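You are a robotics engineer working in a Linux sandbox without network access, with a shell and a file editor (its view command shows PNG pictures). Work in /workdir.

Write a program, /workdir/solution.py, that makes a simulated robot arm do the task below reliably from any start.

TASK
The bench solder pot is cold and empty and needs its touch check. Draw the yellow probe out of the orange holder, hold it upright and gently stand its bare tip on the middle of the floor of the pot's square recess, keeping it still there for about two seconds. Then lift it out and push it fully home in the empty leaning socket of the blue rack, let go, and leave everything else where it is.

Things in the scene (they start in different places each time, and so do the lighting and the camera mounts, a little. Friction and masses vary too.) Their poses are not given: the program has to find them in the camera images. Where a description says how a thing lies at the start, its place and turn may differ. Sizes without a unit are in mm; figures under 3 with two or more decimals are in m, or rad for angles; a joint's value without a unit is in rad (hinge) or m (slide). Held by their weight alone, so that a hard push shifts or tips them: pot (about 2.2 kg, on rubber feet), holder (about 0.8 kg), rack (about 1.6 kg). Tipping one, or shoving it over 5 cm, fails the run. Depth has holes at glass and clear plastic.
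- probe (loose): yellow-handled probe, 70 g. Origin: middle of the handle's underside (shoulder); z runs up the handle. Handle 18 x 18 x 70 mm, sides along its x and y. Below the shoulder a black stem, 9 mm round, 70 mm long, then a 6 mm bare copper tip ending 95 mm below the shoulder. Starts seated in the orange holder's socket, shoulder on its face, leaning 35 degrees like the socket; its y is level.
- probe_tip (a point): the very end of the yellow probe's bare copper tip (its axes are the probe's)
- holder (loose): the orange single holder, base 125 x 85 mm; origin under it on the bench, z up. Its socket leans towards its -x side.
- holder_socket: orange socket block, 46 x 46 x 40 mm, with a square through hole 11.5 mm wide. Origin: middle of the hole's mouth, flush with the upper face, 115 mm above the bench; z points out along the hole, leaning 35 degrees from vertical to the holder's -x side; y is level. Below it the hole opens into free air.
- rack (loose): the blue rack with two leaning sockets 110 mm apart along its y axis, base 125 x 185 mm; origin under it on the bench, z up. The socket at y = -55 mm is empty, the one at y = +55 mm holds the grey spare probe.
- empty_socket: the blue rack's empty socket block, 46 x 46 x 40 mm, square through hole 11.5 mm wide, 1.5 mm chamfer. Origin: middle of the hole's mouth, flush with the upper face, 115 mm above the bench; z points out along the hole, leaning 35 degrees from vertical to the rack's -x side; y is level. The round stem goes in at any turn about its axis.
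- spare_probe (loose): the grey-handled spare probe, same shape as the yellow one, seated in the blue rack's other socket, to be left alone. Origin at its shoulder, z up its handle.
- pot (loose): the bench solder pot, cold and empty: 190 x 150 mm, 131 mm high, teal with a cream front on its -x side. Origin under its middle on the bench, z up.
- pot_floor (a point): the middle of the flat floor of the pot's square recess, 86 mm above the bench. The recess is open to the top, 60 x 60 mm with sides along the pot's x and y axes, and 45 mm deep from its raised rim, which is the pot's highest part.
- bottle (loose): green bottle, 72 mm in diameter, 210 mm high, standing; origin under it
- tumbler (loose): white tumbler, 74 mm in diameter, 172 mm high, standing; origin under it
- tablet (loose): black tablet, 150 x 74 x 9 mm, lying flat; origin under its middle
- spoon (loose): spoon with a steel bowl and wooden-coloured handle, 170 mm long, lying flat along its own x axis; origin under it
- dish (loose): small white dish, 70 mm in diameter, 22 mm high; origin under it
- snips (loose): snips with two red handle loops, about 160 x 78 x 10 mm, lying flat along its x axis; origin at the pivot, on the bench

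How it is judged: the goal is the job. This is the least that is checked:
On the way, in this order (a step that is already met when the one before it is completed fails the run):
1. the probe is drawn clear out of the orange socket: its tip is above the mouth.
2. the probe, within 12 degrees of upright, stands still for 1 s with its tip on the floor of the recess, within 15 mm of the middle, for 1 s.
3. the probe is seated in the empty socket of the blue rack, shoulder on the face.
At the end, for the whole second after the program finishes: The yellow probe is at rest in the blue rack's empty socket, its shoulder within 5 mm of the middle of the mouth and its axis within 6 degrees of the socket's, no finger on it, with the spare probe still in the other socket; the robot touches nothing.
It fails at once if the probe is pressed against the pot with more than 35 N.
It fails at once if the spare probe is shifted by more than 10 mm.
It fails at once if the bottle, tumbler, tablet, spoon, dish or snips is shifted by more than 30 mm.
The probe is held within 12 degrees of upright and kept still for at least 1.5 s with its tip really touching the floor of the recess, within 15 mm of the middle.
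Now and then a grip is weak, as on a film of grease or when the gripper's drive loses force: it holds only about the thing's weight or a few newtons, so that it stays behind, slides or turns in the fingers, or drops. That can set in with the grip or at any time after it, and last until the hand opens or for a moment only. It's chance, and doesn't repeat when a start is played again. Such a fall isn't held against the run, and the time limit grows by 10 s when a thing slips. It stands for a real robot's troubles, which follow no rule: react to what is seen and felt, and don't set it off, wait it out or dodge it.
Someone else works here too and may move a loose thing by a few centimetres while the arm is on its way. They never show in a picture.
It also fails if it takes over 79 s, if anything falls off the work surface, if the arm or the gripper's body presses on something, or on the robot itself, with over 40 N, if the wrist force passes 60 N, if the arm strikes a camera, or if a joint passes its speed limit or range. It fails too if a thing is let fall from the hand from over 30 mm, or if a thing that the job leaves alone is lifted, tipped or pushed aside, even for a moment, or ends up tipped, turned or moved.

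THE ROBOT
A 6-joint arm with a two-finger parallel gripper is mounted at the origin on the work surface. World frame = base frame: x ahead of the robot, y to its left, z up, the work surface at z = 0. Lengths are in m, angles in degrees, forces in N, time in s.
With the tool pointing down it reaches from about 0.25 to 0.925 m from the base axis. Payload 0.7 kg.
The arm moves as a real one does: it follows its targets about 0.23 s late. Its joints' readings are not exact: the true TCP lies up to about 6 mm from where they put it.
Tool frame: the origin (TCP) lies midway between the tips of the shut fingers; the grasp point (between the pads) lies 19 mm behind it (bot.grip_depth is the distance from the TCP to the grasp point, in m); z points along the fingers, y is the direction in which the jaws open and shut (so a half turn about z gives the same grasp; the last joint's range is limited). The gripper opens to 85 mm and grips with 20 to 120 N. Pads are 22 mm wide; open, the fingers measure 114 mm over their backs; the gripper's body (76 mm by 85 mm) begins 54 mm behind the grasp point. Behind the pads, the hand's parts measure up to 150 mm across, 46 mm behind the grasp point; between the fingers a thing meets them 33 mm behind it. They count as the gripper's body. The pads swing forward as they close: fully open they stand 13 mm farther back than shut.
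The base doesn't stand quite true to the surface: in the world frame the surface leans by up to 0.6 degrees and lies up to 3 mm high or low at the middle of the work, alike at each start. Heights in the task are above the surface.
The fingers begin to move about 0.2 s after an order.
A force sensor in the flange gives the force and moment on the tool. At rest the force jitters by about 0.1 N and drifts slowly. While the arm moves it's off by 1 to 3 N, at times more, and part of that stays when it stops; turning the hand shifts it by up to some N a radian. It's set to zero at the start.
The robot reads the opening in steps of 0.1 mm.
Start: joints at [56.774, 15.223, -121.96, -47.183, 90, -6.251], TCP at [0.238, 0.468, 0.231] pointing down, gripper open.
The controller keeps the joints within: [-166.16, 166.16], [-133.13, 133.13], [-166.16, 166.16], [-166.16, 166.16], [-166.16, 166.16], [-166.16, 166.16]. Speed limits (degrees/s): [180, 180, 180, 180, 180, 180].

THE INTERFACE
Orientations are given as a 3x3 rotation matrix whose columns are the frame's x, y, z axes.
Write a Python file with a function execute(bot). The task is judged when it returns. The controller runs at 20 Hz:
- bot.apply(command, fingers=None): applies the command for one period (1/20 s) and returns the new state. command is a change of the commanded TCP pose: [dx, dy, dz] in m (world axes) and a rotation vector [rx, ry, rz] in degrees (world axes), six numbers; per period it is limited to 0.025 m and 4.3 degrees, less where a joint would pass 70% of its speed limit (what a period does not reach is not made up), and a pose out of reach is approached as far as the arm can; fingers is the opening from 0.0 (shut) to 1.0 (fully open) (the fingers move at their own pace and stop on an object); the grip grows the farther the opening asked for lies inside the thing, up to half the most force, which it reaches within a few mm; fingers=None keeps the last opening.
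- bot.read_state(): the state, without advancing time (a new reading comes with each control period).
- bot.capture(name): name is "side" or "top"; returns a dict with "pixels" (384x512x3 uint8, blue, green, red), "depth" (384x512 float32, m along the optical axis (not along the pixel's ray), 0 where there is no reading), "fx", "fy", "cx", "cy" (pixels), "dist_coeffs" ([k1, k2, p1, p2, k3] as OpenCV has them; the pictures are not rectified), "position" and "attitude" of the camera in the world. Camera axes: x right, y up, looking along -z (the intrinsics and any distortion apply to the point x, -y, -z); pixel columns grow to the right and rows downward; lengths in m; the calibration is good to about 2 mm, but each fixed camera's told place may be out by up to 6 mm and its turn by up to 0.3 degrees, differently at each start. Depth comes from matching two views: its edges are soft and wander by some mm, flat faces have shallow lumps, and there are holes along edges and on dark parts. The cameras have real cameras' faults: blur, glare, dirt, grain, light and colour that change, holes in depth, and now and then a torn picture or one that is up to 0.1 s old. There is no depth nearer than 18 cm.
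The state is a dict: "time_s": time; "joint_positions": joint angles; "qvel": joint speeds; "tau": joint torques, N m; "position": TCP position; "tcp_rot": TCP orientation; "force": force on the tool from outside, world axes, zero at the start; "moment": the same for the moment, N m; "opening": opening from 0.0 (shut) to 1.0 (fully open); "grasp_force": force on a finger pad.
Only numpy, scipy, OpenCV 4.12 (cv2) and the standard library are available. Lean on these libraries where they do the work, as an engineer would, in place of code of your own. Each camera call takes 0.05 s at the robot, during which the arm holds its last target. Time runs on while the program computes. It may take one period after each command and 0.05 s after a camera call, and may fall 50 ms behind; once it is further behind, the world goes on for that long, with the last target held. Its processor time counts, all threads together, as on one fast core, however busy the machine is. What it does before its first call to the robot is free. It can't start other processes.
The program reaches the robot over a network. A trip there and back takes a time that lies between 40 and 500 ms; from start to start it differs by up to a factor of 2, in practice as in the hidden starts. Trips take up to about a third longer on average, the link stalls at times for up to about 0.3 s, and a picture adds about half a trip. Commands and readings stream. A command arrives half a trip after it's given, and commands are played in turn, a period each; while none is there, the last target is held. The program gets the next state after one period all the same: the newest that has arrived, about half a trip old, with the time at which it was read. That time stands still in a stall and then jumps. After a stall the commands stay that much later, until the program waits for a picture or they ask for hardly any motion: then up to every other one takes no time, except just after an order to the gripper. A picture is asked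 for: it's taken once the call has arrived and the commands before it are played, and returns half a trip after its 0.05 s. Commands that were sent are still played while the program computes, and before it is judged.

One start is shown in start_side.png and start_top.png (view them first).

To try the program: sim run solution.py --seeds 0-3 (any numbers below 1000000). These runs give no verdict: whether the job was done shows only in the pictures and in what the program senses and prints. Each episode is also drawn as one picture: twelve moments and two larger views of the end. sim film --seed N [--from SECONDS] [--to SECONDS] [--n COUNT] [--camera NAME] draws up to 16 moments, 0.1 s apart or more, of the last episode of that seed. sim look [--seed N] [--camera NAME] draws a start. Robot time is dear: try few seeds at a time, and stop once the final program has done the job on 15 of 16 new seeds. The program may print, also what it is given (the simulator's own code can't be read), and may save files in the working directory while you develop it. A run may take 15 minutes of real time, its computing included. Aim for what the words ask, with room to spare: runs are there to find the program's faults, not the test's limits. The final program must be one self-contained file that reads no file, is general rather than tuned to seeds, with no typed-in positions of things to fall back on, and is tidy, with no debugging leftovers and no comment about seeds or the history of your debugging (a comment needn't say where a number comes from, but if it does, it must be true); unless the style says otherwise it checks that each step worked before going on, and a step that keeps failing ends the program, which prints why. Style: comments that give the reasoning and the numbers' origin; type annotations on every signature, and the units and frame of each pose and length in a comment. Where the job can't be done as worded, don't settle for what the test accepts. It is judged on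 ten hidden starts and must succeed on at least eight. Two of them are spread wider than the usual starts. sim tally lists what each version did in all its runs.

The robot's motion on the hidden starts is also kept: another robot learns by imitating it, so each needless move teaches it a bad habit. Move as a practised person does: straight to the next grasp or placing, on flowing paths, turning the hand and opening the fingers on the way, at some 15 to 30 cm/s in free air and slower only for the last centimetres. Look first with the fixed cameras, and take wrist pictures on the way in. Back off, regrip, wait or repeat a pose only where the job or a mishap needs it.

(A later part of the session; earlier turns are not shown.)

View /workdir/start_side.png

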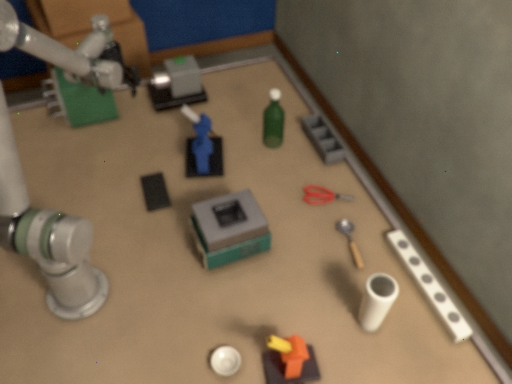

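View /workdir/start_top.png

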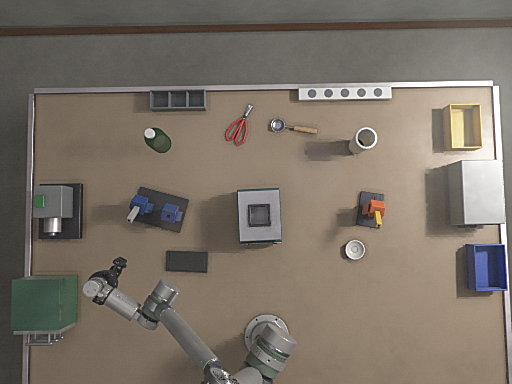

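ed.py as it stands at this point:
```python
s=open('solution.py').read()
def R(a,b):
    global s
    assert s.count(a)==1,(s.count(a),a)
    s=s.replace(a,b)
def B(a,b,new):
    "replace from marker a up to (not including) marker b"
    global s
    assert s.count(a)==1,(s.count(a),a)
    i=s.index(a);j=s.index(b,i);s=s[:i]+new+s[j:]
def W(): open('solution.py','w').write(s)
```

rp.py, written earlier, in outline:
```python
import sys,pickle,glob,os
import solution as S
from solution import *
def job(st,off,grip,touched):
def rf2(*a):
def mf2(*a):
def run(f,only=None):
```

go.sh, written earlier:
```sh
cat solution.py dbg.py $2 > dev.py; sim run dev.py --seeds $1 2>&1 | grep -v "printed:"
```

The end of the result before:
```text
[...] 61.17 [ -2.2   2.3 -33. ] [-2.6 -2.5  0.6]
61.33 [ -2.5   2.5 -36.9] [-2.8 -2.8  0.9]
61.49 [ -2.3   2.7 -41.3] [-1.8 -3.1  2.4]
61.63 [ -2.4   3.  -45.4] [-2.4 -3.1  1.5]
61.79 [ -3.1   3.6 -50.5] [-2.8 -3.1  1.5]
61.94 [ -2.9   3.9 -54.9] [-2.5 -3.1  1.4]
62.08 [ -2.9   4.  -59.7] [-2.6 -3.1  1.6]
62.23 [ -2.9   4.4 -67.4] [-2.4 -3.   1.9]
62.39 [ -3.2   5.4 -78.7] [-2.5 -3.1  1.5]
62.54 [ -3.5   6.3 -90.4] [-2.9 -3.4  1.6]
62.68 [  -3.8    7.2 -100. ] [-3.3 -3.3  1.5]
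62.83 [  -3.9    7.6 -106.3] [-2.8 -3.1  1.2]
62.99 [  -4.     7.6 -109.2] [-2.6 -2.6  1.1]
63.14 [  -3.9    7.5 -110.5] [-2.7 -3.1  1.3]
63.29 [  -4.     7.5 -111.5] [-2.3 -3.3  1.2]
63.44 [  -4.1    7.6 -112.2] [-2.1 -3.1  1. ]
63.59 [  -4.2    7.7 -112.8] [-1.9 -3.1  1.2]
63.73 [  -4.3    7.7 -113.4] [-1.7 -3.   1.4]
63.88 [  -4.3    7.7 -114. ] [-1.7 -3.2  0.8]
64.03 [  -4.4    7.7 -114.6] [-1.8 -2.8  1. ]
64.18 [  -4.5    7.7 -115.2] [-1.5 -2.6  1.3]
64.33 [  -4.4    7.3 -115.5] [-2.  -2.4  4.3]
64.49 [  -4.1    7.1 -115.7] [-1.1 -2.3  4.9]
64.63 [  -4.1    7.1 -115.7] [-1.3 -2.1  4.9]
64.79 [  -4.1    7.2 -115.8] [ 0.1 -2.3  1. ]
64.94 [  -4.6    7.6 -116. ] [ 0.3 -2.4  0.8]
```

```bash
cd /workdir && cat > e.py <<'EOF'
from ed import *
R('''            found, outline = fit_held(np.zeros(4), 3 * MM, (1 if self.touched else 3) * MM, 2 * DEG)
''','''            lengthwise = (1 if self.touched else 3) * MM
            found, outline = fit_held(np.zeros(4), 3 * MM, lengthwise, 2 * DEG)
''')
R('''                rival, rival_outline = fit_held(slip, 10 * MM, 10 * MM, 10 * DEG)
''','''                # Where only one camera sees the probe, a free length would be traded against its tilt.
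                slid_out = slip[:3] @ self.regripped((0, 0, 0, slip[3]))[:3, 2] < -4 * MM
                rival, rival_outline = fit_held(slip, 10 * MM, 5 * MM if slid_out else lengthwise, 10 * DEG)
''')
R('''        slides = grid(np.arange(-12, 13, 3) * MM, np.arange(-39, 22, 3) * MM)  # across and along the probe
''','''        # Across and along the probe. It slides into the hand only when pushed, and that is felt at the contact.
        slides = grid(np.arange(-12, 13, 3) * MM, np.arange(-39, 1, 3) * MM)
''')
R('''            if left < 85 * MM:
                break
''','''            if left < 85 * MM:
                break
            # The tip is on the face, which tells how far it sticks out.
            self.grip, left = along(self.grip, PROBE_LENGTH - left), PROBE_LENGTH
''')
W()
EOF
python3 e.py; pyflakes solution.py; python3 rp.py | grep gain | awk '{print}' | cut -c1-200
```

```text
748_350 2 pot [ 0.5 -2.4 -4.6  1.7  0.1 -1.3  0.7] tip [  5.1  -1.1 157.2] | [ 0.3 -2.2 -4.6  4.3 -0.  -1.  -0. ] tip [  5.1  -0.8 155.8] gain 0.6
748_350 3 rack [-2.5  1.4 -0.9  0.3  0.2 -0.2 -0.4] tip [-2.9  0.6 31.3] | [-2.5  1.4 -1.1  2.1 -0.3 -0.9 -2.8] tip [-6.8  1.  31. ] gain -0.6
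941_360 2 rack [-0.   1.2  4.4 -1.3  0.6 -0.   0.3] tip [ 2.8  0.8 34.2] | [ 0.1  1.5  3.4 -1.3  0.5  2.8 -0.4] tip [ 0.3  1.2 30.6] gain -0.7
769_522 1 pot [-1.1 -1.6  0.3 -2.3  0.1  1.7 -0.3] tip [ -3.6  -1.8 160.7] | [-1.  -1.7  1.3 -4.3 -0.   4.8  1.1] tip [ -2.7  -1.7 158.9] gain 0.5
769_522 2 rack [-2.9  1.4 -0.3 -1.5  0.9 -0.1  0.7] tip [-1.6  0.8 32.2] | [-2.9  1.4  0.1 -1.4  0.8  2.1  0.4] tip [-2.5  0.9 30.3] gain -0.1
643_376 1 pot [ 1.6  0.1  1.7 -0.8 -0.   0.2 -0.2] tip [  0.4   0.6 163.3] | [ 1.6  0.1  2.1  0.8  0.   1.2 -0.8] tip [  0.2   0.5 162.4] gain 0.3
885_452 2 rack [-1.2 -2.   1.7 -3.7  1.  -0.1  1.5] tip [ 0.3 -2.5 33.9] | [-1.1 -2.   1.2 -4.6  0.9 -1.1  1.9] tip [ 0.5 -2.3 34.6] gain 0.6
647_496 2 rack [-1.2  0.8  2.4 -1.8 -0.9 -0.3  0.6] tip [ 1.   1.9 33.9] | [-1.1  0.9  1.6 -1.2 -0.9 -1.7  0.3] tip [ 0.9  1.9 34.4] gain -5.8
953_573 1 pot [ 1.4 -0.2  3.8 -1.  -0.1  0.1 -0.3] tip [ -0.2   0.2 165.3] | [ 1.5 -0.2  3.7 -2.1  0.   1.3  0.5] tip [  0.4   0.1 164.2] gain -0.1
682_230 1 pot [-0.7 -0.7 -1.6 -0.7  0.   1.  -0.1] tip [ -1.1  -0.8 159.3] | [-0.6 -0.7 -1.2 -3.5  0.1  2.6  1.7] tip [  0.3  -0.4 158.6] gain -0.7
682_230 2 rack [-1.8 -1.  -1.8 -2.2  1.1 -0.4  1. ] tip [-1.4 -1.7 30.8] | [-1.9 -0.9 -0.9 -4.3  1.4 -1.   2.2] tip [-0.1 -1.9 32.6] gain 0.2
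780_283 1 pot [ 2.7 -1.8  1.6 -2.  -0.2  0.3 -0.2] tip [  1.1  -1.4 155.3] | [ 3.1 -1.9  1.4 -4.4 -0.   0.5  1.2] tip [  2.5  -1.2 155.3] gain 1.0
780_283 2 rack [-0.5  1.  -0.9  0.1 -0.  -0.2  1.1] tip [ 2.5  2.2 22.1] | [-0.5  1.  -1.6 -0.5  0.1 -0.7  2.2] tip [ 4.2  2.1 22.2] gain 0.0
688_627 1 pot [-1.  -1.6  0.2  0.1  0.1  1.2 -1.4] tip [ -3.9  -1.5 152.7] | [-0.8 -1.5  0.7  1.7 -0.1  8.3 -2.4] tip [ -5.7  -1.1 146. ] gain 1.6
688_627 3 rack [-1.  -1.2 -0.4 -0.3  0.1  0.1 -0.5] tip [-1.5 -1.3 22.9] | [-1.1 -1.2 -0.7  0.7  0.2  0.1 -9. ] tip [-20.   -1.4  25.3] gain -1.2
573_457 2 pot [-0.  -0.4 -4.9  0.8  0.1  0.3 -3.2] tip [ -7.5   2.  148.9] | [-0.2 -0.5 -4.6  5.7  0.2  0.6 -7.4] tip [-15.8   4.2 146.6] gain 5.3
573_457 3 pot [ 0.4 -0.1 -1.7 -0.6 -0.1  0.6 -0.1] tip [ -0.4  -1.  151.6] | [ 0.8 -0.1 -1.7 -2.  -0.   1.3  0.7] tip [  0.5  -1.3 152.2] gain 0.1
573_457 4 rack [-0.7  1.2  1.7 -0.8 -0.2 -0.  -1.1] tip [-2.6  0.6 25.5] | [-0.5  1.3  1.9  0.8 -0.3  2.3 -0.9] tip [-3.   0.9 22.9] gain -0.8
673_575 1 pot [ 0.  -1.8 -1.3 -0.6  0.1  1.1 -0.1] tip [  0.1  -1.8 151.6] | [ 0.2 -1.7 -1.  -2.3  0.   3.   1.2] tip [  1.1  -1.4 150.6] gain -0.1
673_575 3 pot [-0.6 -0.7 -1.7  0.8 -0.3  5.6  1.8] tip [ -1.5  -1.5 150.1] | [ 0.6 -0.1 -1.8 -0.4 -0.2  8.   1.8] tip [ -2.1  -2.3 150.8] gain -2.9
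673_575 4 pot [ 0.5  0.1  0.1 -0.4  0.5  1.2  0.3] tip [  1.1   0.  154. ] | [ 0.7  0.4 -0.4 -0.6  0.1  3.9 -5.3] tip [ -2.6 -14.1 155.8] gain -3.6
673_575 5 rack [-3.2  0.1 -0.8 -1.3 -0.2  0.2  0.1] tip [-2.9  0.6 25.2] | [ -2.5   0.2  -1.2  -0.3  -0.   -0.  -35.7] tip [-71.2   0.5  58.4] gain -12.0
944_315 4 rack [-1.   2.2  1.7  1.   0.1 -0.  -0.1] tip [ 1.5  2.5 23.3] | [ -1.5   2.7   2.2  10.1  -0.    2.8 -18.3] tip [-35.1   3.2  24.8] gain -2.1
944_315 5 rack [-0.6  0.5  0.5  1.   0.1 -0.1  0.1] tip [-1.4  1.4 23.8] | [ -1.1   1.    0.4  10.1  -0.    3.  -18.1] tip [-38.6   3.1  24.3] gain -1.6
584_326 3 rack [-0.9  1.7 -2.   0.2 -0.1  0.  -0.6] tip [ 0.1  1.9 21.2] | [-1.   2.  -1.  -0.7  0.2  8.4  6.2] tip [-20.5   2.5  18.5] gain -1.7
584_326 4 rack [-0.8  0.2 -0.7 -0.7 -0.  -0.  -0.6] tip [ 0.5  0.9 21.5] | [-0.8  0.3 -1.   1.6 -0.   2.2  6.4] tip [-18.5   0.9  24.2] gain -0.8
584_326 5 rack [-0.  -0.6 -0.2 -0.9  0.1 -0.1 -0.7] tip [-23.9  13.5  39.8] | [-0.5 -0.3  1.1 -6.   0.4  8.9  2.2] tip [-33.9  15.1  32.2] gain -3.1
584_326 6 rack [ 0.2 -0.1 -0.3  0.6  0.   0.1  0.1] tip [-0.4  0.  22.6] | [ 0.2 -0.1  0.4  2.   0.1  5.2  9.4] tip [-25.4   0.1  24.9] gain -1.8
541_361 2 rack [-0.7  0.5 -1.5 -2.3  0.6 -0.1  0.6] tip [-1.2  0.3 22.2] | [ -0.8   0.7  -1.9   8.4  -0.6  10.6 -14. ] tip [-29.8   1.8  13.3] gain -13.8
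893_541 1 pot [ 2.5 -0.6  2.7 -0.9  0.   0.6 -0.5] tip [  0.7  -0.3 156. ] | [ 2.7 -0.6  3.2 -4.   0.   2.2  1.6] tip [  2.6  -0.8 155.8] gain -0.0
893_541 2 rack [ 0.   2.   1.2 -1.   0.6 -0.1  0.6] tip [ 1.4  2.2 24. ] | [  0.1   2.1   0.9   7.3   0.5   0.8 -13.7] tip [-26.1   2.4  25.3] gain -12.0
893_541 3 rack [-0.5  0.3  0.5 -0.6  0.2 -0.1  0.3] tip [ 0.6  0.3 23.5] | [-0.6  0.3  0.7  2.7  0.2 -1.1 -1.8] tip [-1.2  0.3 23.8] gain -0.0
892_617 2 rack [-2.5  1.   1.  -0.4 -0.2 -0.1  0.5] tip [-0.1  0.7 25. ] | [-2.5  1.   1.2  0.3 -0.   2.3 -0.5] tip [-2.4  0.5 22.7] gain -5.3
801_492 3 rack [ 0.1  2.6  2.6 -1.4  0.1 -0.2  0.7] tip [ 2.3  2.8 25.4] | [ 0.2  2.8  1.4 -1.9  0.3 -2.2  1.3] tip [ 3.2  2.8 26.4] gain -0.2
633_517 2 rack [-3.7  0.5 -3.  -1.7  0.7 -0.2  1.8] tip [-0.9  1.1 22.5] | [-3.6  0.8 -2.  -6.6  0.7 -1.4  4.9] tip [ 2.8  1.2 25.7] gain 3.0
633_517 3 rack [-0.2  0.1  1.4 -0.9 -0.3  0.2  0.5] tip [-6.3  4.3 28.7] | [-0.2  0.2  1.4  0.  -0.5 -0.2  0.1] tip [-6.2  4.6 28.8] gain -0.3
633_517 4 rack [-0.4 -0.  -1.7 -0.1 -0.1 -0.   0.2] tip [-0.4  0.4 21.3] | [-0.6  0.2 -1.3  1.7 -0.2 -0.4 -0.8] tip [-0.6  0.7 21.6] gain -0.5
633_517 5 rack [ 0.5 -0.8 -0.2 -0.5  0.1  0.1  0.3] tip [-6.1  2.1 26.6] | [ 0.4 -0.6  0.2  0.8 -0.1 -0.5 -0.3] tip [-5.8  2.5 27.3] gain -1.3
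```

```bash
cd /workdir && cat > rp2.py <<'EOF'
from rp import *
import multiprocessing as mp
names='748_350 941_360 769_522 643_376 885_452 647_496 953_573 682_230 909_380 916_429 780_283 541_361 893_541 618_333 892_617 801_492 897_625 647_246 633_517'.split()
P=[(0,0,0,0),(0,0,0,4),(0,0,0,-4),(0,0,0,8),(0,0,0,-8),(0,0,0,20),(0,0,0,-20),(0,0,-8,0),(0,0,-16,6)]
def one(n):
    L=pickle.load(open(f'data/r{n}.pkl','rb'));h,p,r=survey(L['shots'][0][0])
    for k,(i,place,m,T) in enumerate(L['fits']):
        sh,st,off,grip,hold=L['shots'][i]
        if hold and np.hypot(*(T[:2,3]-p.spot[:2]))>.1: break
    j=job(st,off,grip,True);r.track(sh,j.robot_model()+PROBE.at(j.tool()@grip))
    res=[]
    for pp in P:
        row=[]
        for ev in (1e9 if not any(pp) else 2,4):
            S.SLIP_EVIDENCE=ev
            j=job(st,off,grip,True);j.grip=along(j.regripped((0,0,0,pp[3]*DEG)),-pp[2]*MM)
            try:
                j.measure_hand(r.views(sh),r.placed());t=(np.linalg.inv(r.pose()@EMPTY_MOUTH)@along(j.tool()@j.grip,-.095))[:3,3]*1e3
            except Mishap: t=np.full(3,np.nan)
            row.append(t)
        res.append(row)
    res=np.array(res);return np.linalg.norm((res-res[0,0])[...,:2],axis=2)
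with mp.Pool(4) as pool: R=pool.map(one,names)
print(P)
for n,e in zip(names,R): print(n,' '.join('%4.1f/%4.1f'%tuple(x) for x in e))
print((np.array(R)<4).mean(0).T)
EOF
python3 rp2.py
```

```text
[(0, 0, 0, 0), (0, 0, 0, 4), (0, 0, 0, -4), (0, 0, 0, 8), (0, 0, 0, -8), (0, 0, 0, 20), (0, 0, 0, -20), (0, 0, -8, 0), (0, 0, -16, 6)]
748_350  0.0/ 0.0  1.8/ 9.8  4.2/ 4.2  2.1/16.0  1.8/ 1.8  2.1/ 2.1  1.8/ 1.8  1.4/ 1.3  1.5/ 1.5
941_360  0.0/ 0.0  7.1/ 7.1  5.9/ 5.9 15.3/15.3  3.5/13.7  7.8/ 7.8  2.5/ 2.5  2.7/ 2.7  1.7/14.3
769_522  0.0/ 0.0  5.6/ 5.6  2.4/ 2.4  0.2/12.4  0.5/ 0.5  0.2/ 0.2  0.6/ 0.6  1.9/ 1.9  0.5/ 9.2
643_376  0.0/ 0.0  4.6/ 4.6  0.8/ 4.4  0.8/ 0.8  1.4/ 1.4  0.8/ 0.8  1.4/ 1.4  2.5/ 2.5  2.6/ 2.6
885_452  0.0/ 0.0  1.3/ 3.4  2.4/ 2.4  0.9/ 0.9  1.3/ 1.3  0.9/ 0.9  1.3/ 1.3  1.3/ 1.3  3.6/ 9.7
647_496  0.0/ 0.0  3.5/ 3.5  0.4/ 0.4  0.4/ 0.4  0.8/ 0.8  0.4/ 0.4  0.8/ 0.8  0.6/ 2.1  0.8/ 0.8
953_573  0.0/ 0.0  5.8/ 5.8  0.3/ 0.3 17.5/17.5 12.6/12.6  0.8/ 0.8  0.3/ 0.3  2.9/ 2.9  2.0/ 2.0
682_230  0.0/ 0.0  3.4/ 3.4  0.8/ 1.3  0.8/ 0.8  0.7/ 0.7  0.8/ 0.8  0.7/ 0.7  2.4/ 2.4  7.6/ 7.6
909_380  0.0/ 0.0  6.0/ 6.0  3.2/ 3.2  0.1/16.5  0.2/ 0.2  0.1/ 0.1  0.2/ 0.2  2.9/ 2.9  0.5/ 0.5
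916_429  0.0/ 0.0  5.1/ 5.1  2.0/ 2.0  2.8/15.2  3.3/ 3.3  2.0/ 2.0  3.3/ 3.3  0.9/ 0.9 12.2/12.2
780_283  0.0/ 0.0  3.8/ 3.8  2.1/ 5.4 10.8/10.8  1.4/ 1.4  1.6/ 1.6  1.4/ 1.4  1.9/ 2.1  1.4/ 1.4
541_361  0.0/ 0.0  4.1/ 4.1  2.6/ 2.6 10.8/10.8 28.1/15.3 28.9/28.9 28.6/28.6  1.2/ 1.2  9.7/ 9.7
893_541  0.0/ 0.0  5.8/ 5.8  4.5/ 4.5 13.5/13.5 15.1/15.1 44.9/44.9 49.7/49.7  1.9/ 1.9 13.3/13.3
618_333  0.0/ 0.0  0.7/ 0.7  3.6/ 3.6  0.9/ 0.9  0.7/ 0.7  1.2/ 1.2  0.7/ 0.7  1.7/ 1.7  0.9/ 0.9
892_617  0.0/ 0.0  2.5/ 2.5  1.3/ 5.8  1.3/ 1.3 11.0/11.0  1.0/ 1.0  2.1/ 2.1  1.9/ 1.9  0.3/ 0.3
801_492  0.0/ 0.0  3.0/ 3.0  4.1/ 4.1 10.4/10.4  1.1/ 1.1  0.2/ 0.2  1.1/ 1.1  0.8/ 1.9  1.3/ 1.3
897_625  0.0/ 0.0  5.7/ 5.7  0.9/ 4.1  0.9/14.8  0.8/ 0.8  0.9/ 0.9  0.8/ 0.8  2.0/ 2.0  1.3/ 1.3
647_246  0.0/ 0.0  5.3/ 5.3  9.0/ 9.0 10.9/10.9  5.2/ 5.2  5.1/ 5.1  5.2/ 5.2  0.5/ 0.5  3.1/ 3.1
633_517  0.0/ 0.0  4.9/ 5.4  3.2/ 3.2  8.7/ 8.7  4.9/ 4.9  3.7/ 3.7  4.9/ 4.9  2.0/ 2.0  7.2/ 7.2
[[1.  0.4 0.7 0.6 0.7 0.8 0.8 1.  0.7]
 [1.  0.4 0.5 0.3 0.6 0.8 0.8 1.  0.6]]
```

```bash
cd /workdir && cat > e.py <<'EOF'
from ed import *
R('''                if gain > SLIP_EVIDENCE:
''','''                if gain > SLIP_EVIDENCE / (4 if self.missed else 1):  # a missed hole speaks for a slip
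''')
W()
EOF
python3 e.py; cp data/r633_517.pkl data/old105.pk; bash go.sh 105
```

```text
seed 105: ran (28.61 s, 1.74 s of it while the program computed)
  peaks (forces smoothed over 0.04 s; joint_speed as a share of its limit): {'wrist_N': 10.03, 'joint_speed': 0.4}
    0.3 fit pot [432.5  11.6   1.3] [ -9.9 -13.7] 0.09
    0.3 fit holder [624.4 267.5   0. ] [-12.3 -17.8] 0.04
    0.3 fit rack [ 601.6 -281.5   16.7] [ -9.4 -13.7] 0.08
    3.5 hand [8.8 8.9 7.9]  scores [1.05, 0.65, 0.33, 0.69, 0.69] 0.04
    8.8 hand [9.1 9.2 5.9] ('grip -10.0', array([ 0.2,  0. , 46. ])) scores [0.37, 0.37] 0.11
       aside nan 0.01
    11.4 feel left 1.2 lateral [ 0.8 -0.1  0. ]
    The tip stood on the pot's floor with 8.9 N or more.
       slip [ 8.9 -0.  -1.1 -3. ]
    17.1 hand [ 5.3 10.2  5.1] ('grip -14.9', array([ 6.3,  0.9, 43.8])) scores [0.41, 0.41, 0.41, 0.41, 0.48, 0.48] 0.38
       slip [ 12.   -0.   -0.6 -12. ]
    18.9 hand [ 5.5 10.3  3.5] ('grip -14.4', array([ 7.2,  1.4, 43.5])) scores [0.44, 0.44] 0.32
    25.3 feel left 0.7 lateral [0.3 0.8 0.4]
    Done: the pot's floor was touched and the probe is home in the rack.
    log 633_517 min q3 -132 weak [] 0
seed 105 drawn, picture: /workdir/pics/film_73_105.png
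1 run
```

```bash
cd /workdir && pyflakes solution.py; awk 'length>120{print FNR": "$0}' solution.py; md5sum solution.py; sim run solution.py --seeds 110-117 | grep -v "printed:"
```

```text
6c64a633d305508c1ac991a12204d28a  solution.py
seed 110: ran (25.18 s, 1.32 s of it while the program computed)
  peaks (forces smoothed over 0.04 s; joint_speed as a share of its limit): {'wrist_N': 7.28, 'joint_speed': 0.44}
    The tip stood on the pot's floor with 6.5 N or more.
    Done: the pot's floor was touched and the probe is home in the rack.
seed 111: ran (27.53 s, 1.12 s of it while the program computed)
  peaks (forces smoothed over 0.04 s; joint_speed as a share of its limit): {'wrist_N': 8.3, 'joint_speed': 0.42}
    The tip stood on the pot's floor with 6.6 N or more.
    Done: the pot's floor was touched and the probe is home in the rack.
seed 112: ran (28.54 s, 1.03 s of it while the program computed)
  peaks (forces smoothed over 0.04 s; joint_speed as a share of its limit): {'wrist_N': 2.04, 'joint_speed': 0.46}
    The tip stood on the pot's floor with 2.2 N or more.
    Done: the pot's floor was touched and the probe is home in the rack.
seed 113: ran (26.37 s, 1.43 s of it while the program computed)
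  peaks (forces smoothed over 0.04 s; joint_speed as a share of its limit): {'wrist_N': 8.95, 'joint_speed': 0.35}
    The tip stood on the pot's floor with 5.4 N or more.
    Done: the pot's floor was touched and the probe is home in the rack.
seed 114: ran (28.36 s, 0.98 s of it while the program computed)
  peaks (forces smoothed over 0.04 s; joint_speed as a share of its limit): {'wrist_N': 9.18, 'joint_speed': 0.37}
    The tip stood on the pot's floor with 5.7 N or more.
    Done: the pot's floor was touched and the probe is home in the rack.
seed 115: ran (26.92 s, 1.24 s of it while the program computed)
  peaks (forces smoothed over 0.04 s; joint_speed as a share of its limit): {'wrist_N': 9.43, 'joint_speed': 0.38}
    The tip stood on the pot's floor with 6.1 N or more.
    Done: the pot's floor was touched and the probe is home in the rack.
seed 116: ran (25.99 s, 1.2 s of it while the program computed)
  peaks (forces smoothed over 0.04 s; joint_speed as a share of its limit): {'wrist_N': 7.31, 'joint_speed': 0.43}
    The tip stood on the pot's floor with 5.8 N or more.
    Done: the pot's floor was touched and the probe is home in the rack.
seed 117: ran (29.02 s, 1.47 s of it while the program computed)
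  peaks (forces smoothed over 0.04 s; joint_speed as a share of its limit): {'wrist_N': 8.55, 'joint_speed': 0.48}; upsets: ['pot was moved 29 mm at 5.9 s']
    The tip stood on the pot's floor with 5.0 N or more.
    Done: the pot's floor was touched and the probe is home in the rack.
seed 110 drawn, picture: /workdir/pics/film_81_110.png
seed 111 drawn, picture: /workdir/pics/film_81_111.png
seed 112 drawn, picture: /workdir/pics/film_81_112.png
seed 113 drawn, picture: /workdir/pics/film_81_113.png
seed 114 drawn, picture: /workdir/pics/film_81_114.png
seed 115 drawn, picture: /workdir/pics/film_81_115.png
seed 116 drawn, picture: /workdir/pics/film_81_116.png
seed 117 drawn, picture: /workdir/pics/film_81_117.png
8 run
```

```bash
cd /workdir && cat > ends.py <<'EOF'
import cv2,sys,numpy as np,glob
rows=[]
for s in sys.argv[1:]:
    f=sorted(glob.glob(f'pics/film_*_{s}.png'),key=lambda x:int(x.split('_')[1]))[-1]
    a=cv2.imread(f)[675:]
    b=np.hstack([a[140:340,130:490],a[110:310+100,740:1100][:300]if 0 else cv2.resize(a[90:400,740:1100],(232,200))])
    b=cv2.resize(b,None,fx=1.5,fy=1.5,interpolation=cv2.INTER_CUBIC);cv2.putText(b,s,(5,20),0,.7,(0,255,255),2);rows.append(b)
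cv2.imwrite('z.png',np.vstack([np.hstack(rows[i:i+2]) for i in range(0,len(rows),2)]))
EOF
python3 ends.py 110 111 112 113 114 115 116 117; sim film --seed 112 --from 9 --to 28.5 --n 16 --camera side
```

View /workdir/z.png

View /workdir/pics/film_81_112.png

```text
picture: /workdir/pics/part_6_112.png
```

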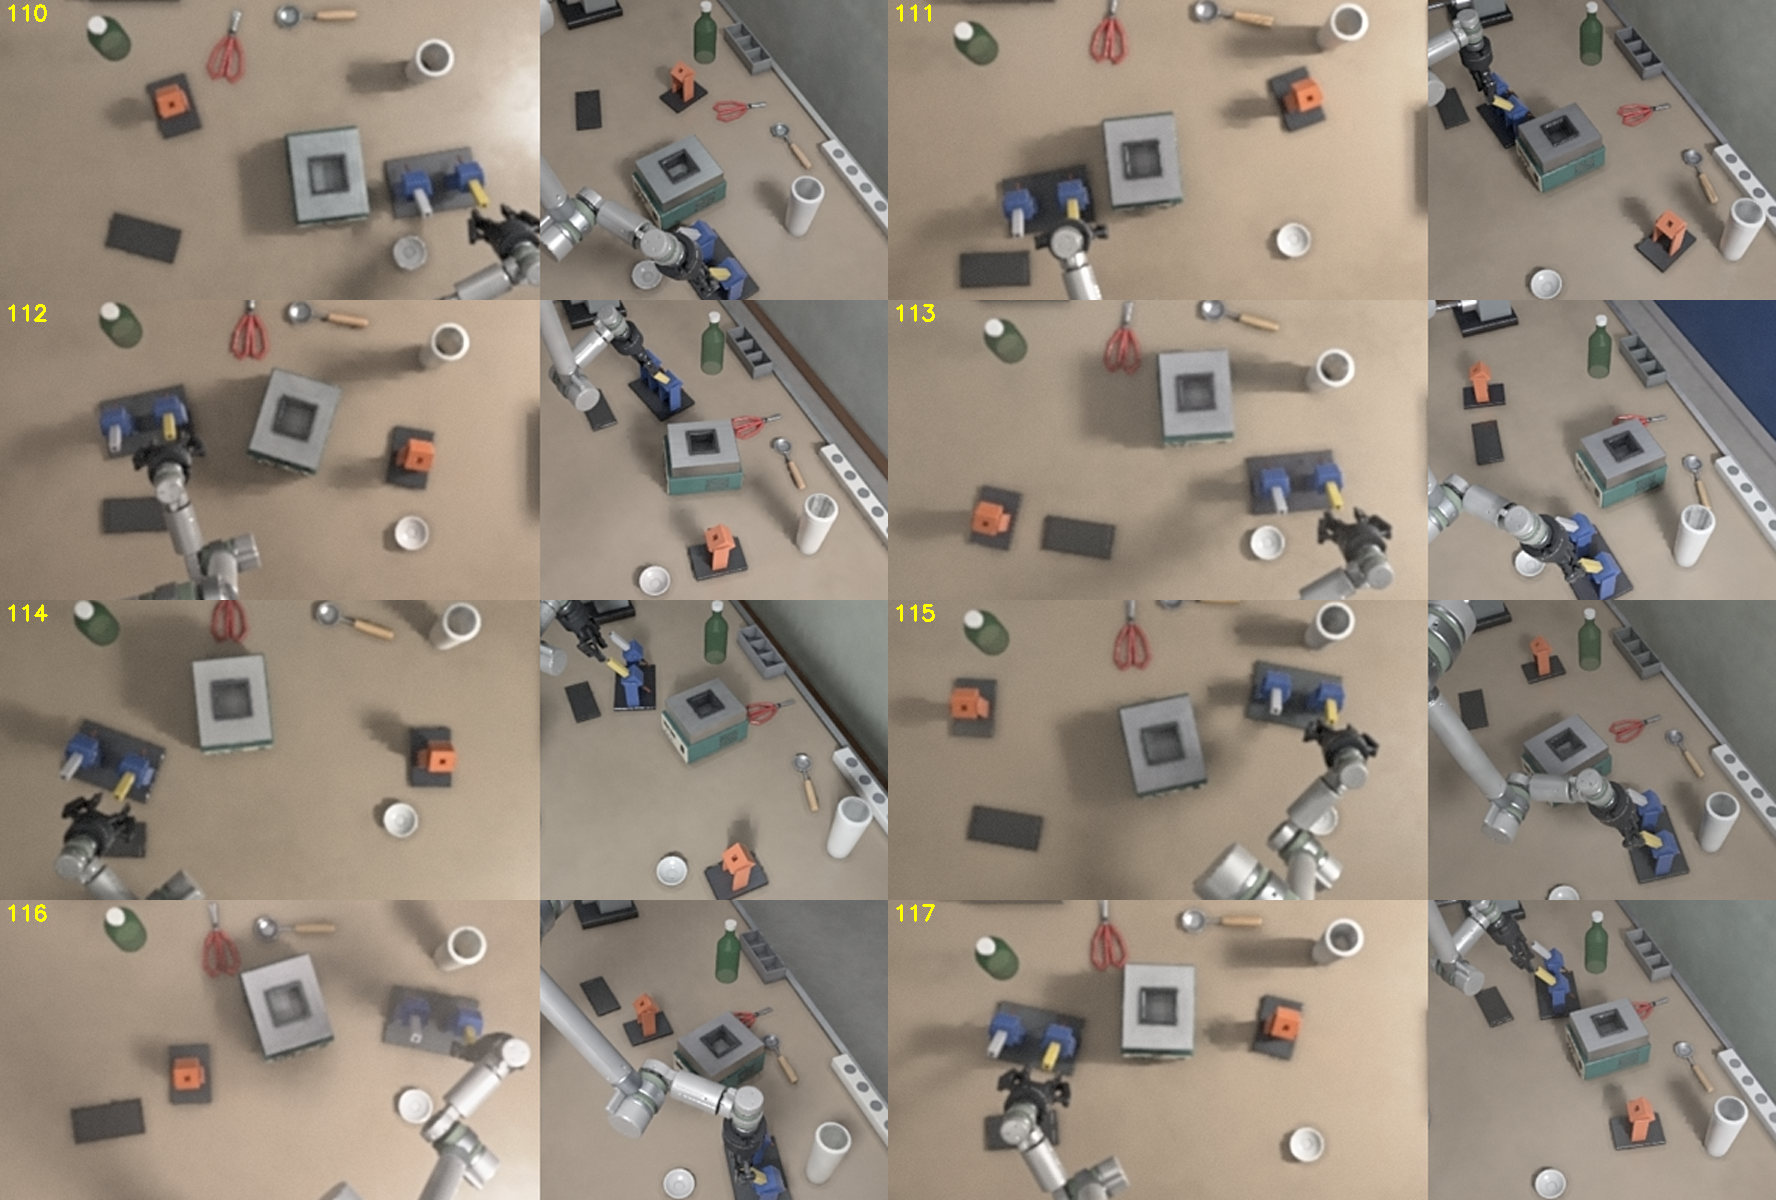

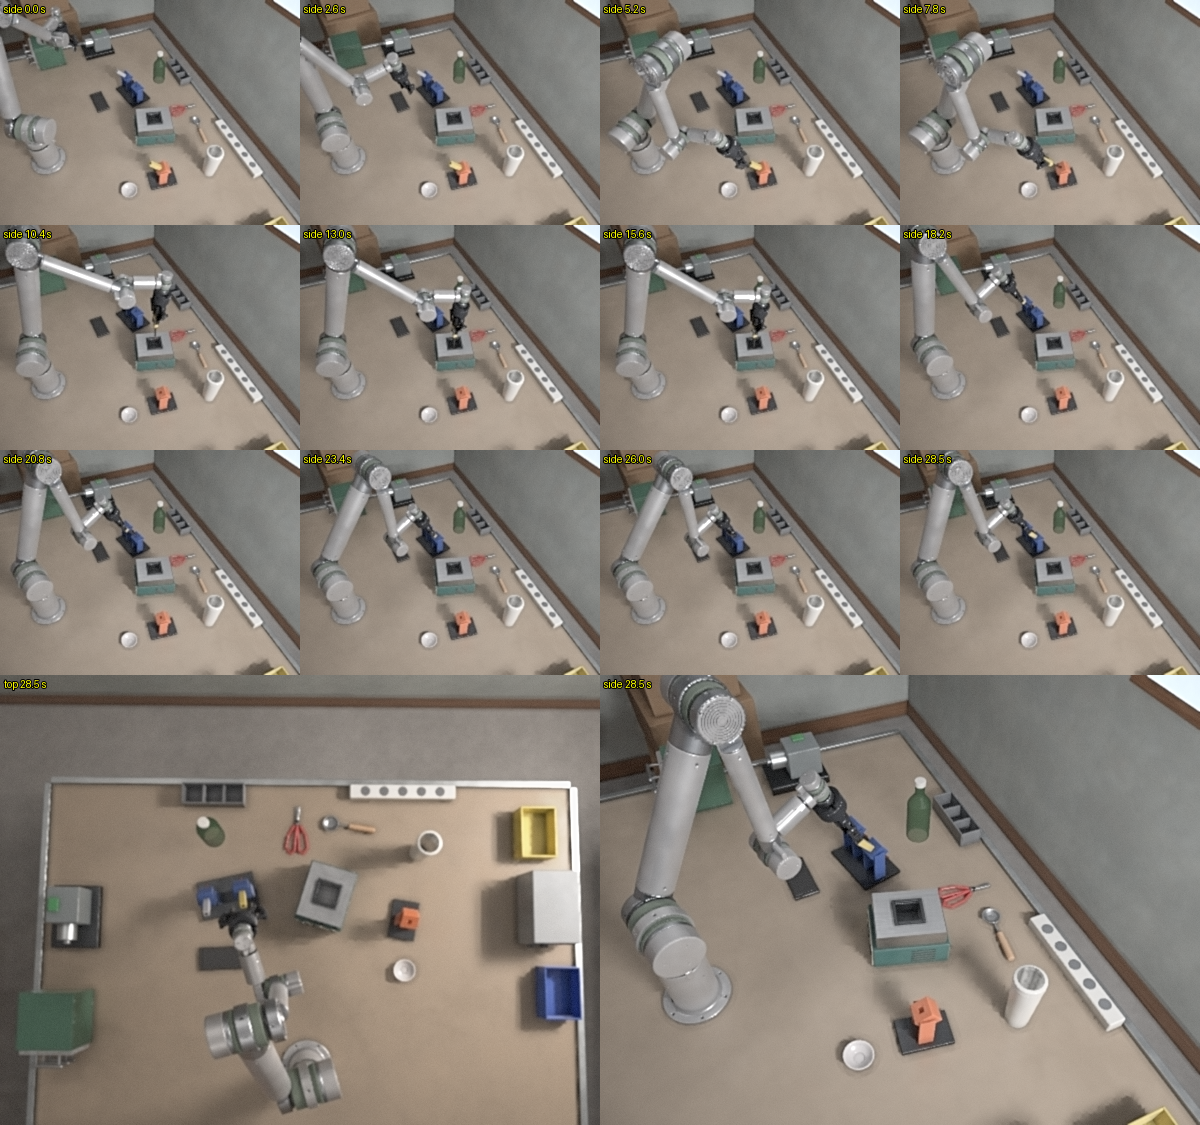

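```bash
cd /workdir && sim run solution.py --seeds 118-125 | grep -v "printed:"; python3 ends.py 118 119 120 121 122 123 124 125; sim tally | tail -3
```

View /workdir/z.png

```text
seed 118: ran (31.4 s, 1.18 s of it while the program computed)
  peaks (forces smoothed over 0.04 s; joint_speed as a share of its limit): {'wrist_N': 8.11, 'joint_speed': 0.41}; upsets: ['pot was moved 15 mm at 11.8 s']
    The tip stood on the pot's floor with 5.8 N or more.
    Done: the pot's floor was touched and the probe is home in the rack.
seed 119: ran (27.11 s, 1.29 s of it while the program computed)
  peaks (forces smoothed over 0.04 s; joint_speed as a share of its limit): {'wrist_N': 8.75, 'joint_speed': 0.35}
    The tip stood on the pot's floor with 7.7 N or more.
    Done: the pot's floor was touched and the probe is home in the rack.
seed 120: ran (28.89 s, 0.99 s of it while the program computed)
  peaks (forces smoothed over 0.04 s; joint_speed as a share of its limit): {'wrist_N': 7.73, 'joint_speed': 0.41}
    The tip stood on the pot's floor with 6.7 N or more.
    Done: the pot's floor was touched and the probe is home in the rack.
seed 121: ran (25.09 s, 1.45 s of it while the program computed)
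  peaks (forces smoothed over 0.04 s; joint_speed as a share of its limit): {'wrist_N': 10.06, 'joint_speed': 0.43}
    The tip stood on the pot's floor with 8.5 N or more.
    Done: the pot's floor was touched and the probe is home in the rack.
seed 122: ran (27.69 s, 1.02 s of it while the program computed)
  peaks (forces smoothed over 0.04 s; joint_speed as a share of its limit): {'wrist_N': 7.82, 'joint_speed': 0.45}
    The tip stood on the pot's floor with 5.3 N or more.
    Done: the pot's floor was touched and the probe is home in the rack.
seed 123: ran (27.04 s, 1.55 s of it while the program computed)
  peaks (forces smoothed over 0.04 s; joint_speed as a share of its limit): {'wrist_N': 9.68, 'joint_speed': 0.42}; upsets: ['pot was moved 18 mm at 7.8 s']
    The tip stood on the pot's floor with 3.8 N or more.
    Done: the pot's floor was touched and the probe is home in the rack.
seed 124: ran (26.3 s, 1.1 s of it while the program computed)
  peaks (forces smoothed over 0.04 s; joint_speed as a share of its limit): {'wrist_N': 5.44, 'joint_speed': 0.43}
    The tip stood on the pot's floor with 6.0 N or more.
    Done: the pot's floor was touched and the probe is home in the rack.
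seed 125: ran (25.57 s, 1.32 s of it while the program computed)
  peaks (forces smoothed over 0.04 s; joint_speed as a share of its limit): {'wrist_N': 10.1, 'joint_speed': 0.39}
    The tip stood on the pot's floor with 5.4 N or more.
    Done: the pot's floor was touched and the probe is home in the rack.
seed 118 drawn, picture: /workdir/pics/film_89_118.png
seed 119 drawn, picture: /workdir/pics/film_89_119.png
seed 120 drawn, picture: /workdir/pics/film_89_120.png
seed 121 drawn, picture: /workdir/pics/film_89_121.png
seed 122 drawn, picture: /workdir/pics/film_89_122.png
seed 123 drawn, picture: /workdir/pics/film_89_123.png
seed 124 drawn, picture: /workdir/pics/film_89_124.png
seed 125 drawn, picture: /workdir/pics/film_89_125.png
8 run
version 18, dev.py: 1 runs, on seeds 105; peak wrist force 11 N, highest fall 37 mm, largest shift of a thing to be left alone 20 mm
version 19, dev.py: 1 runs, on seeds 105; peak wrist force 10 N, highest fall 0 mm, largest shift of a thing to be left alone 2 mm
version 20, solution.py as it stands: 16 runs, on seeds 110-125; peak wrist force 10 N, highest fall 0 mm, largest shift of a thing to be left alone 1 mm
```

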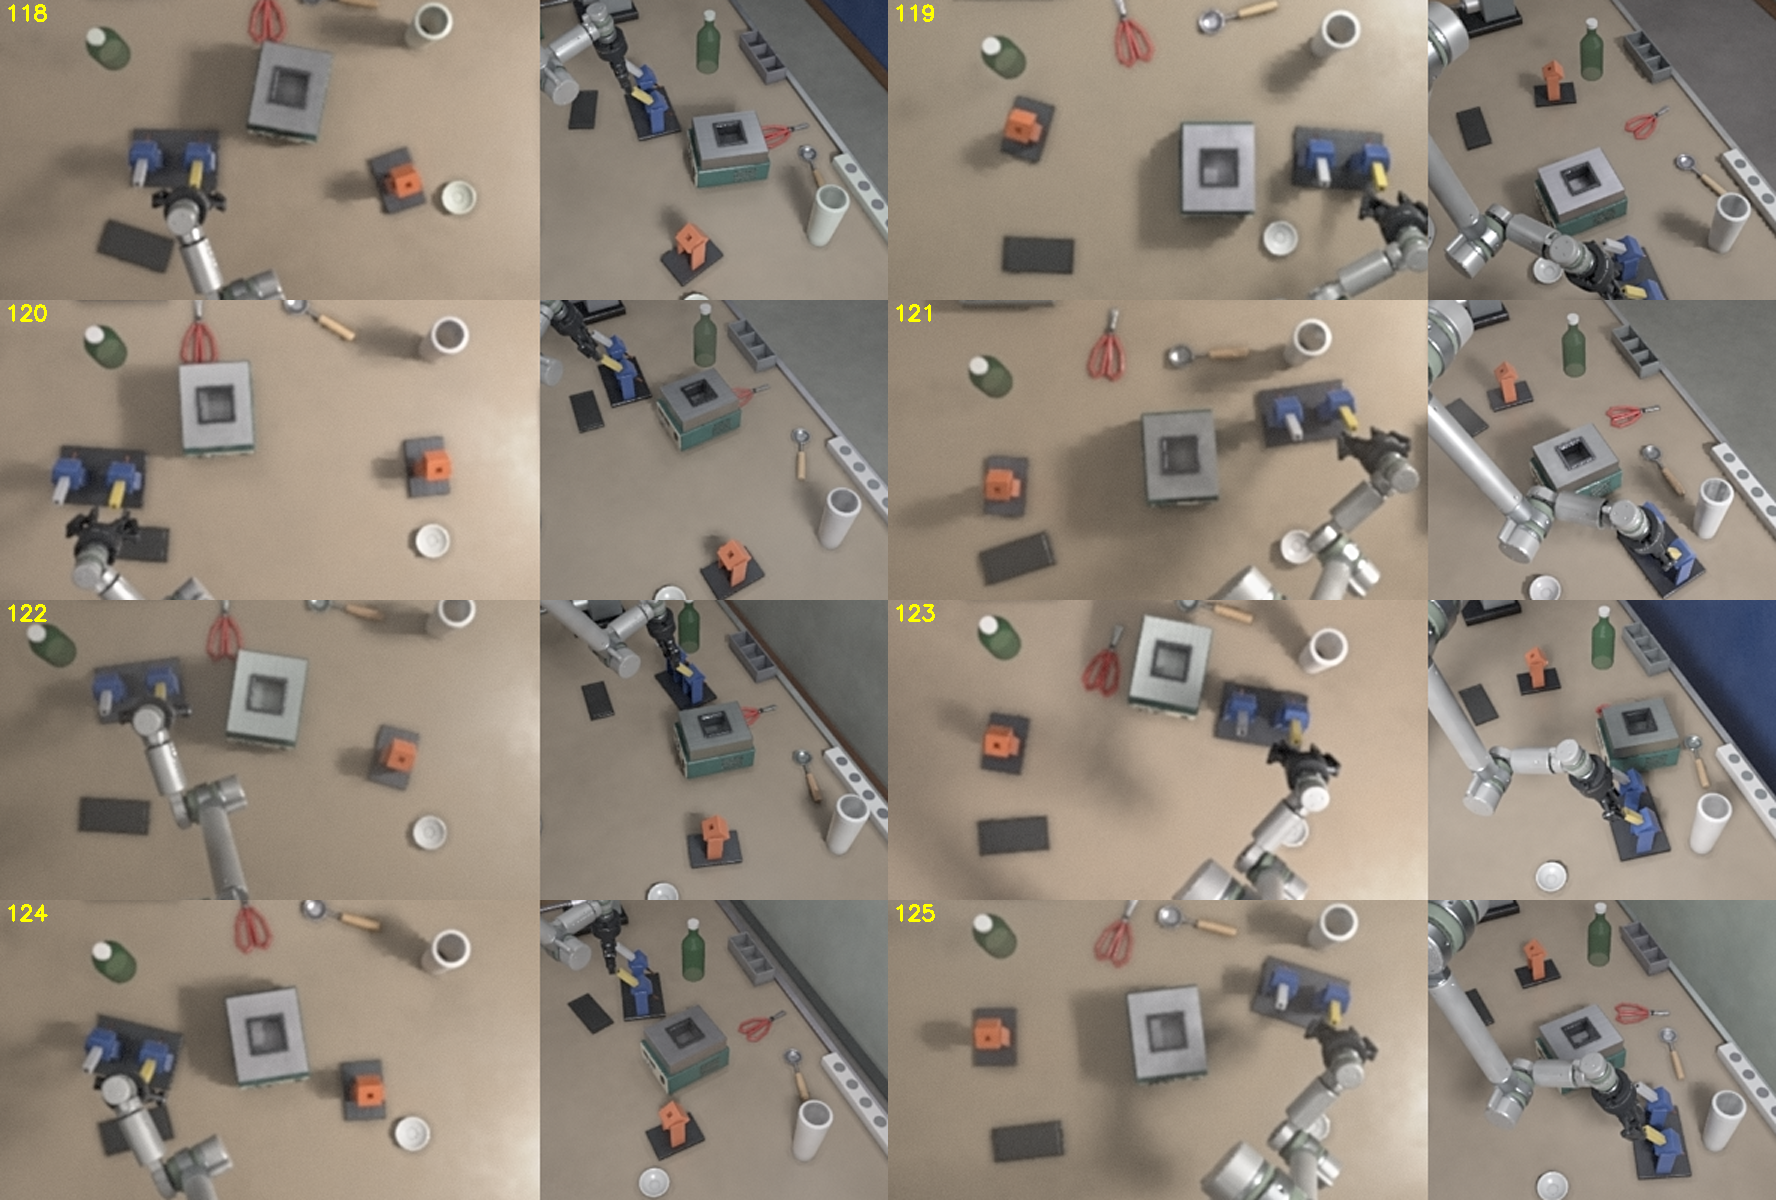

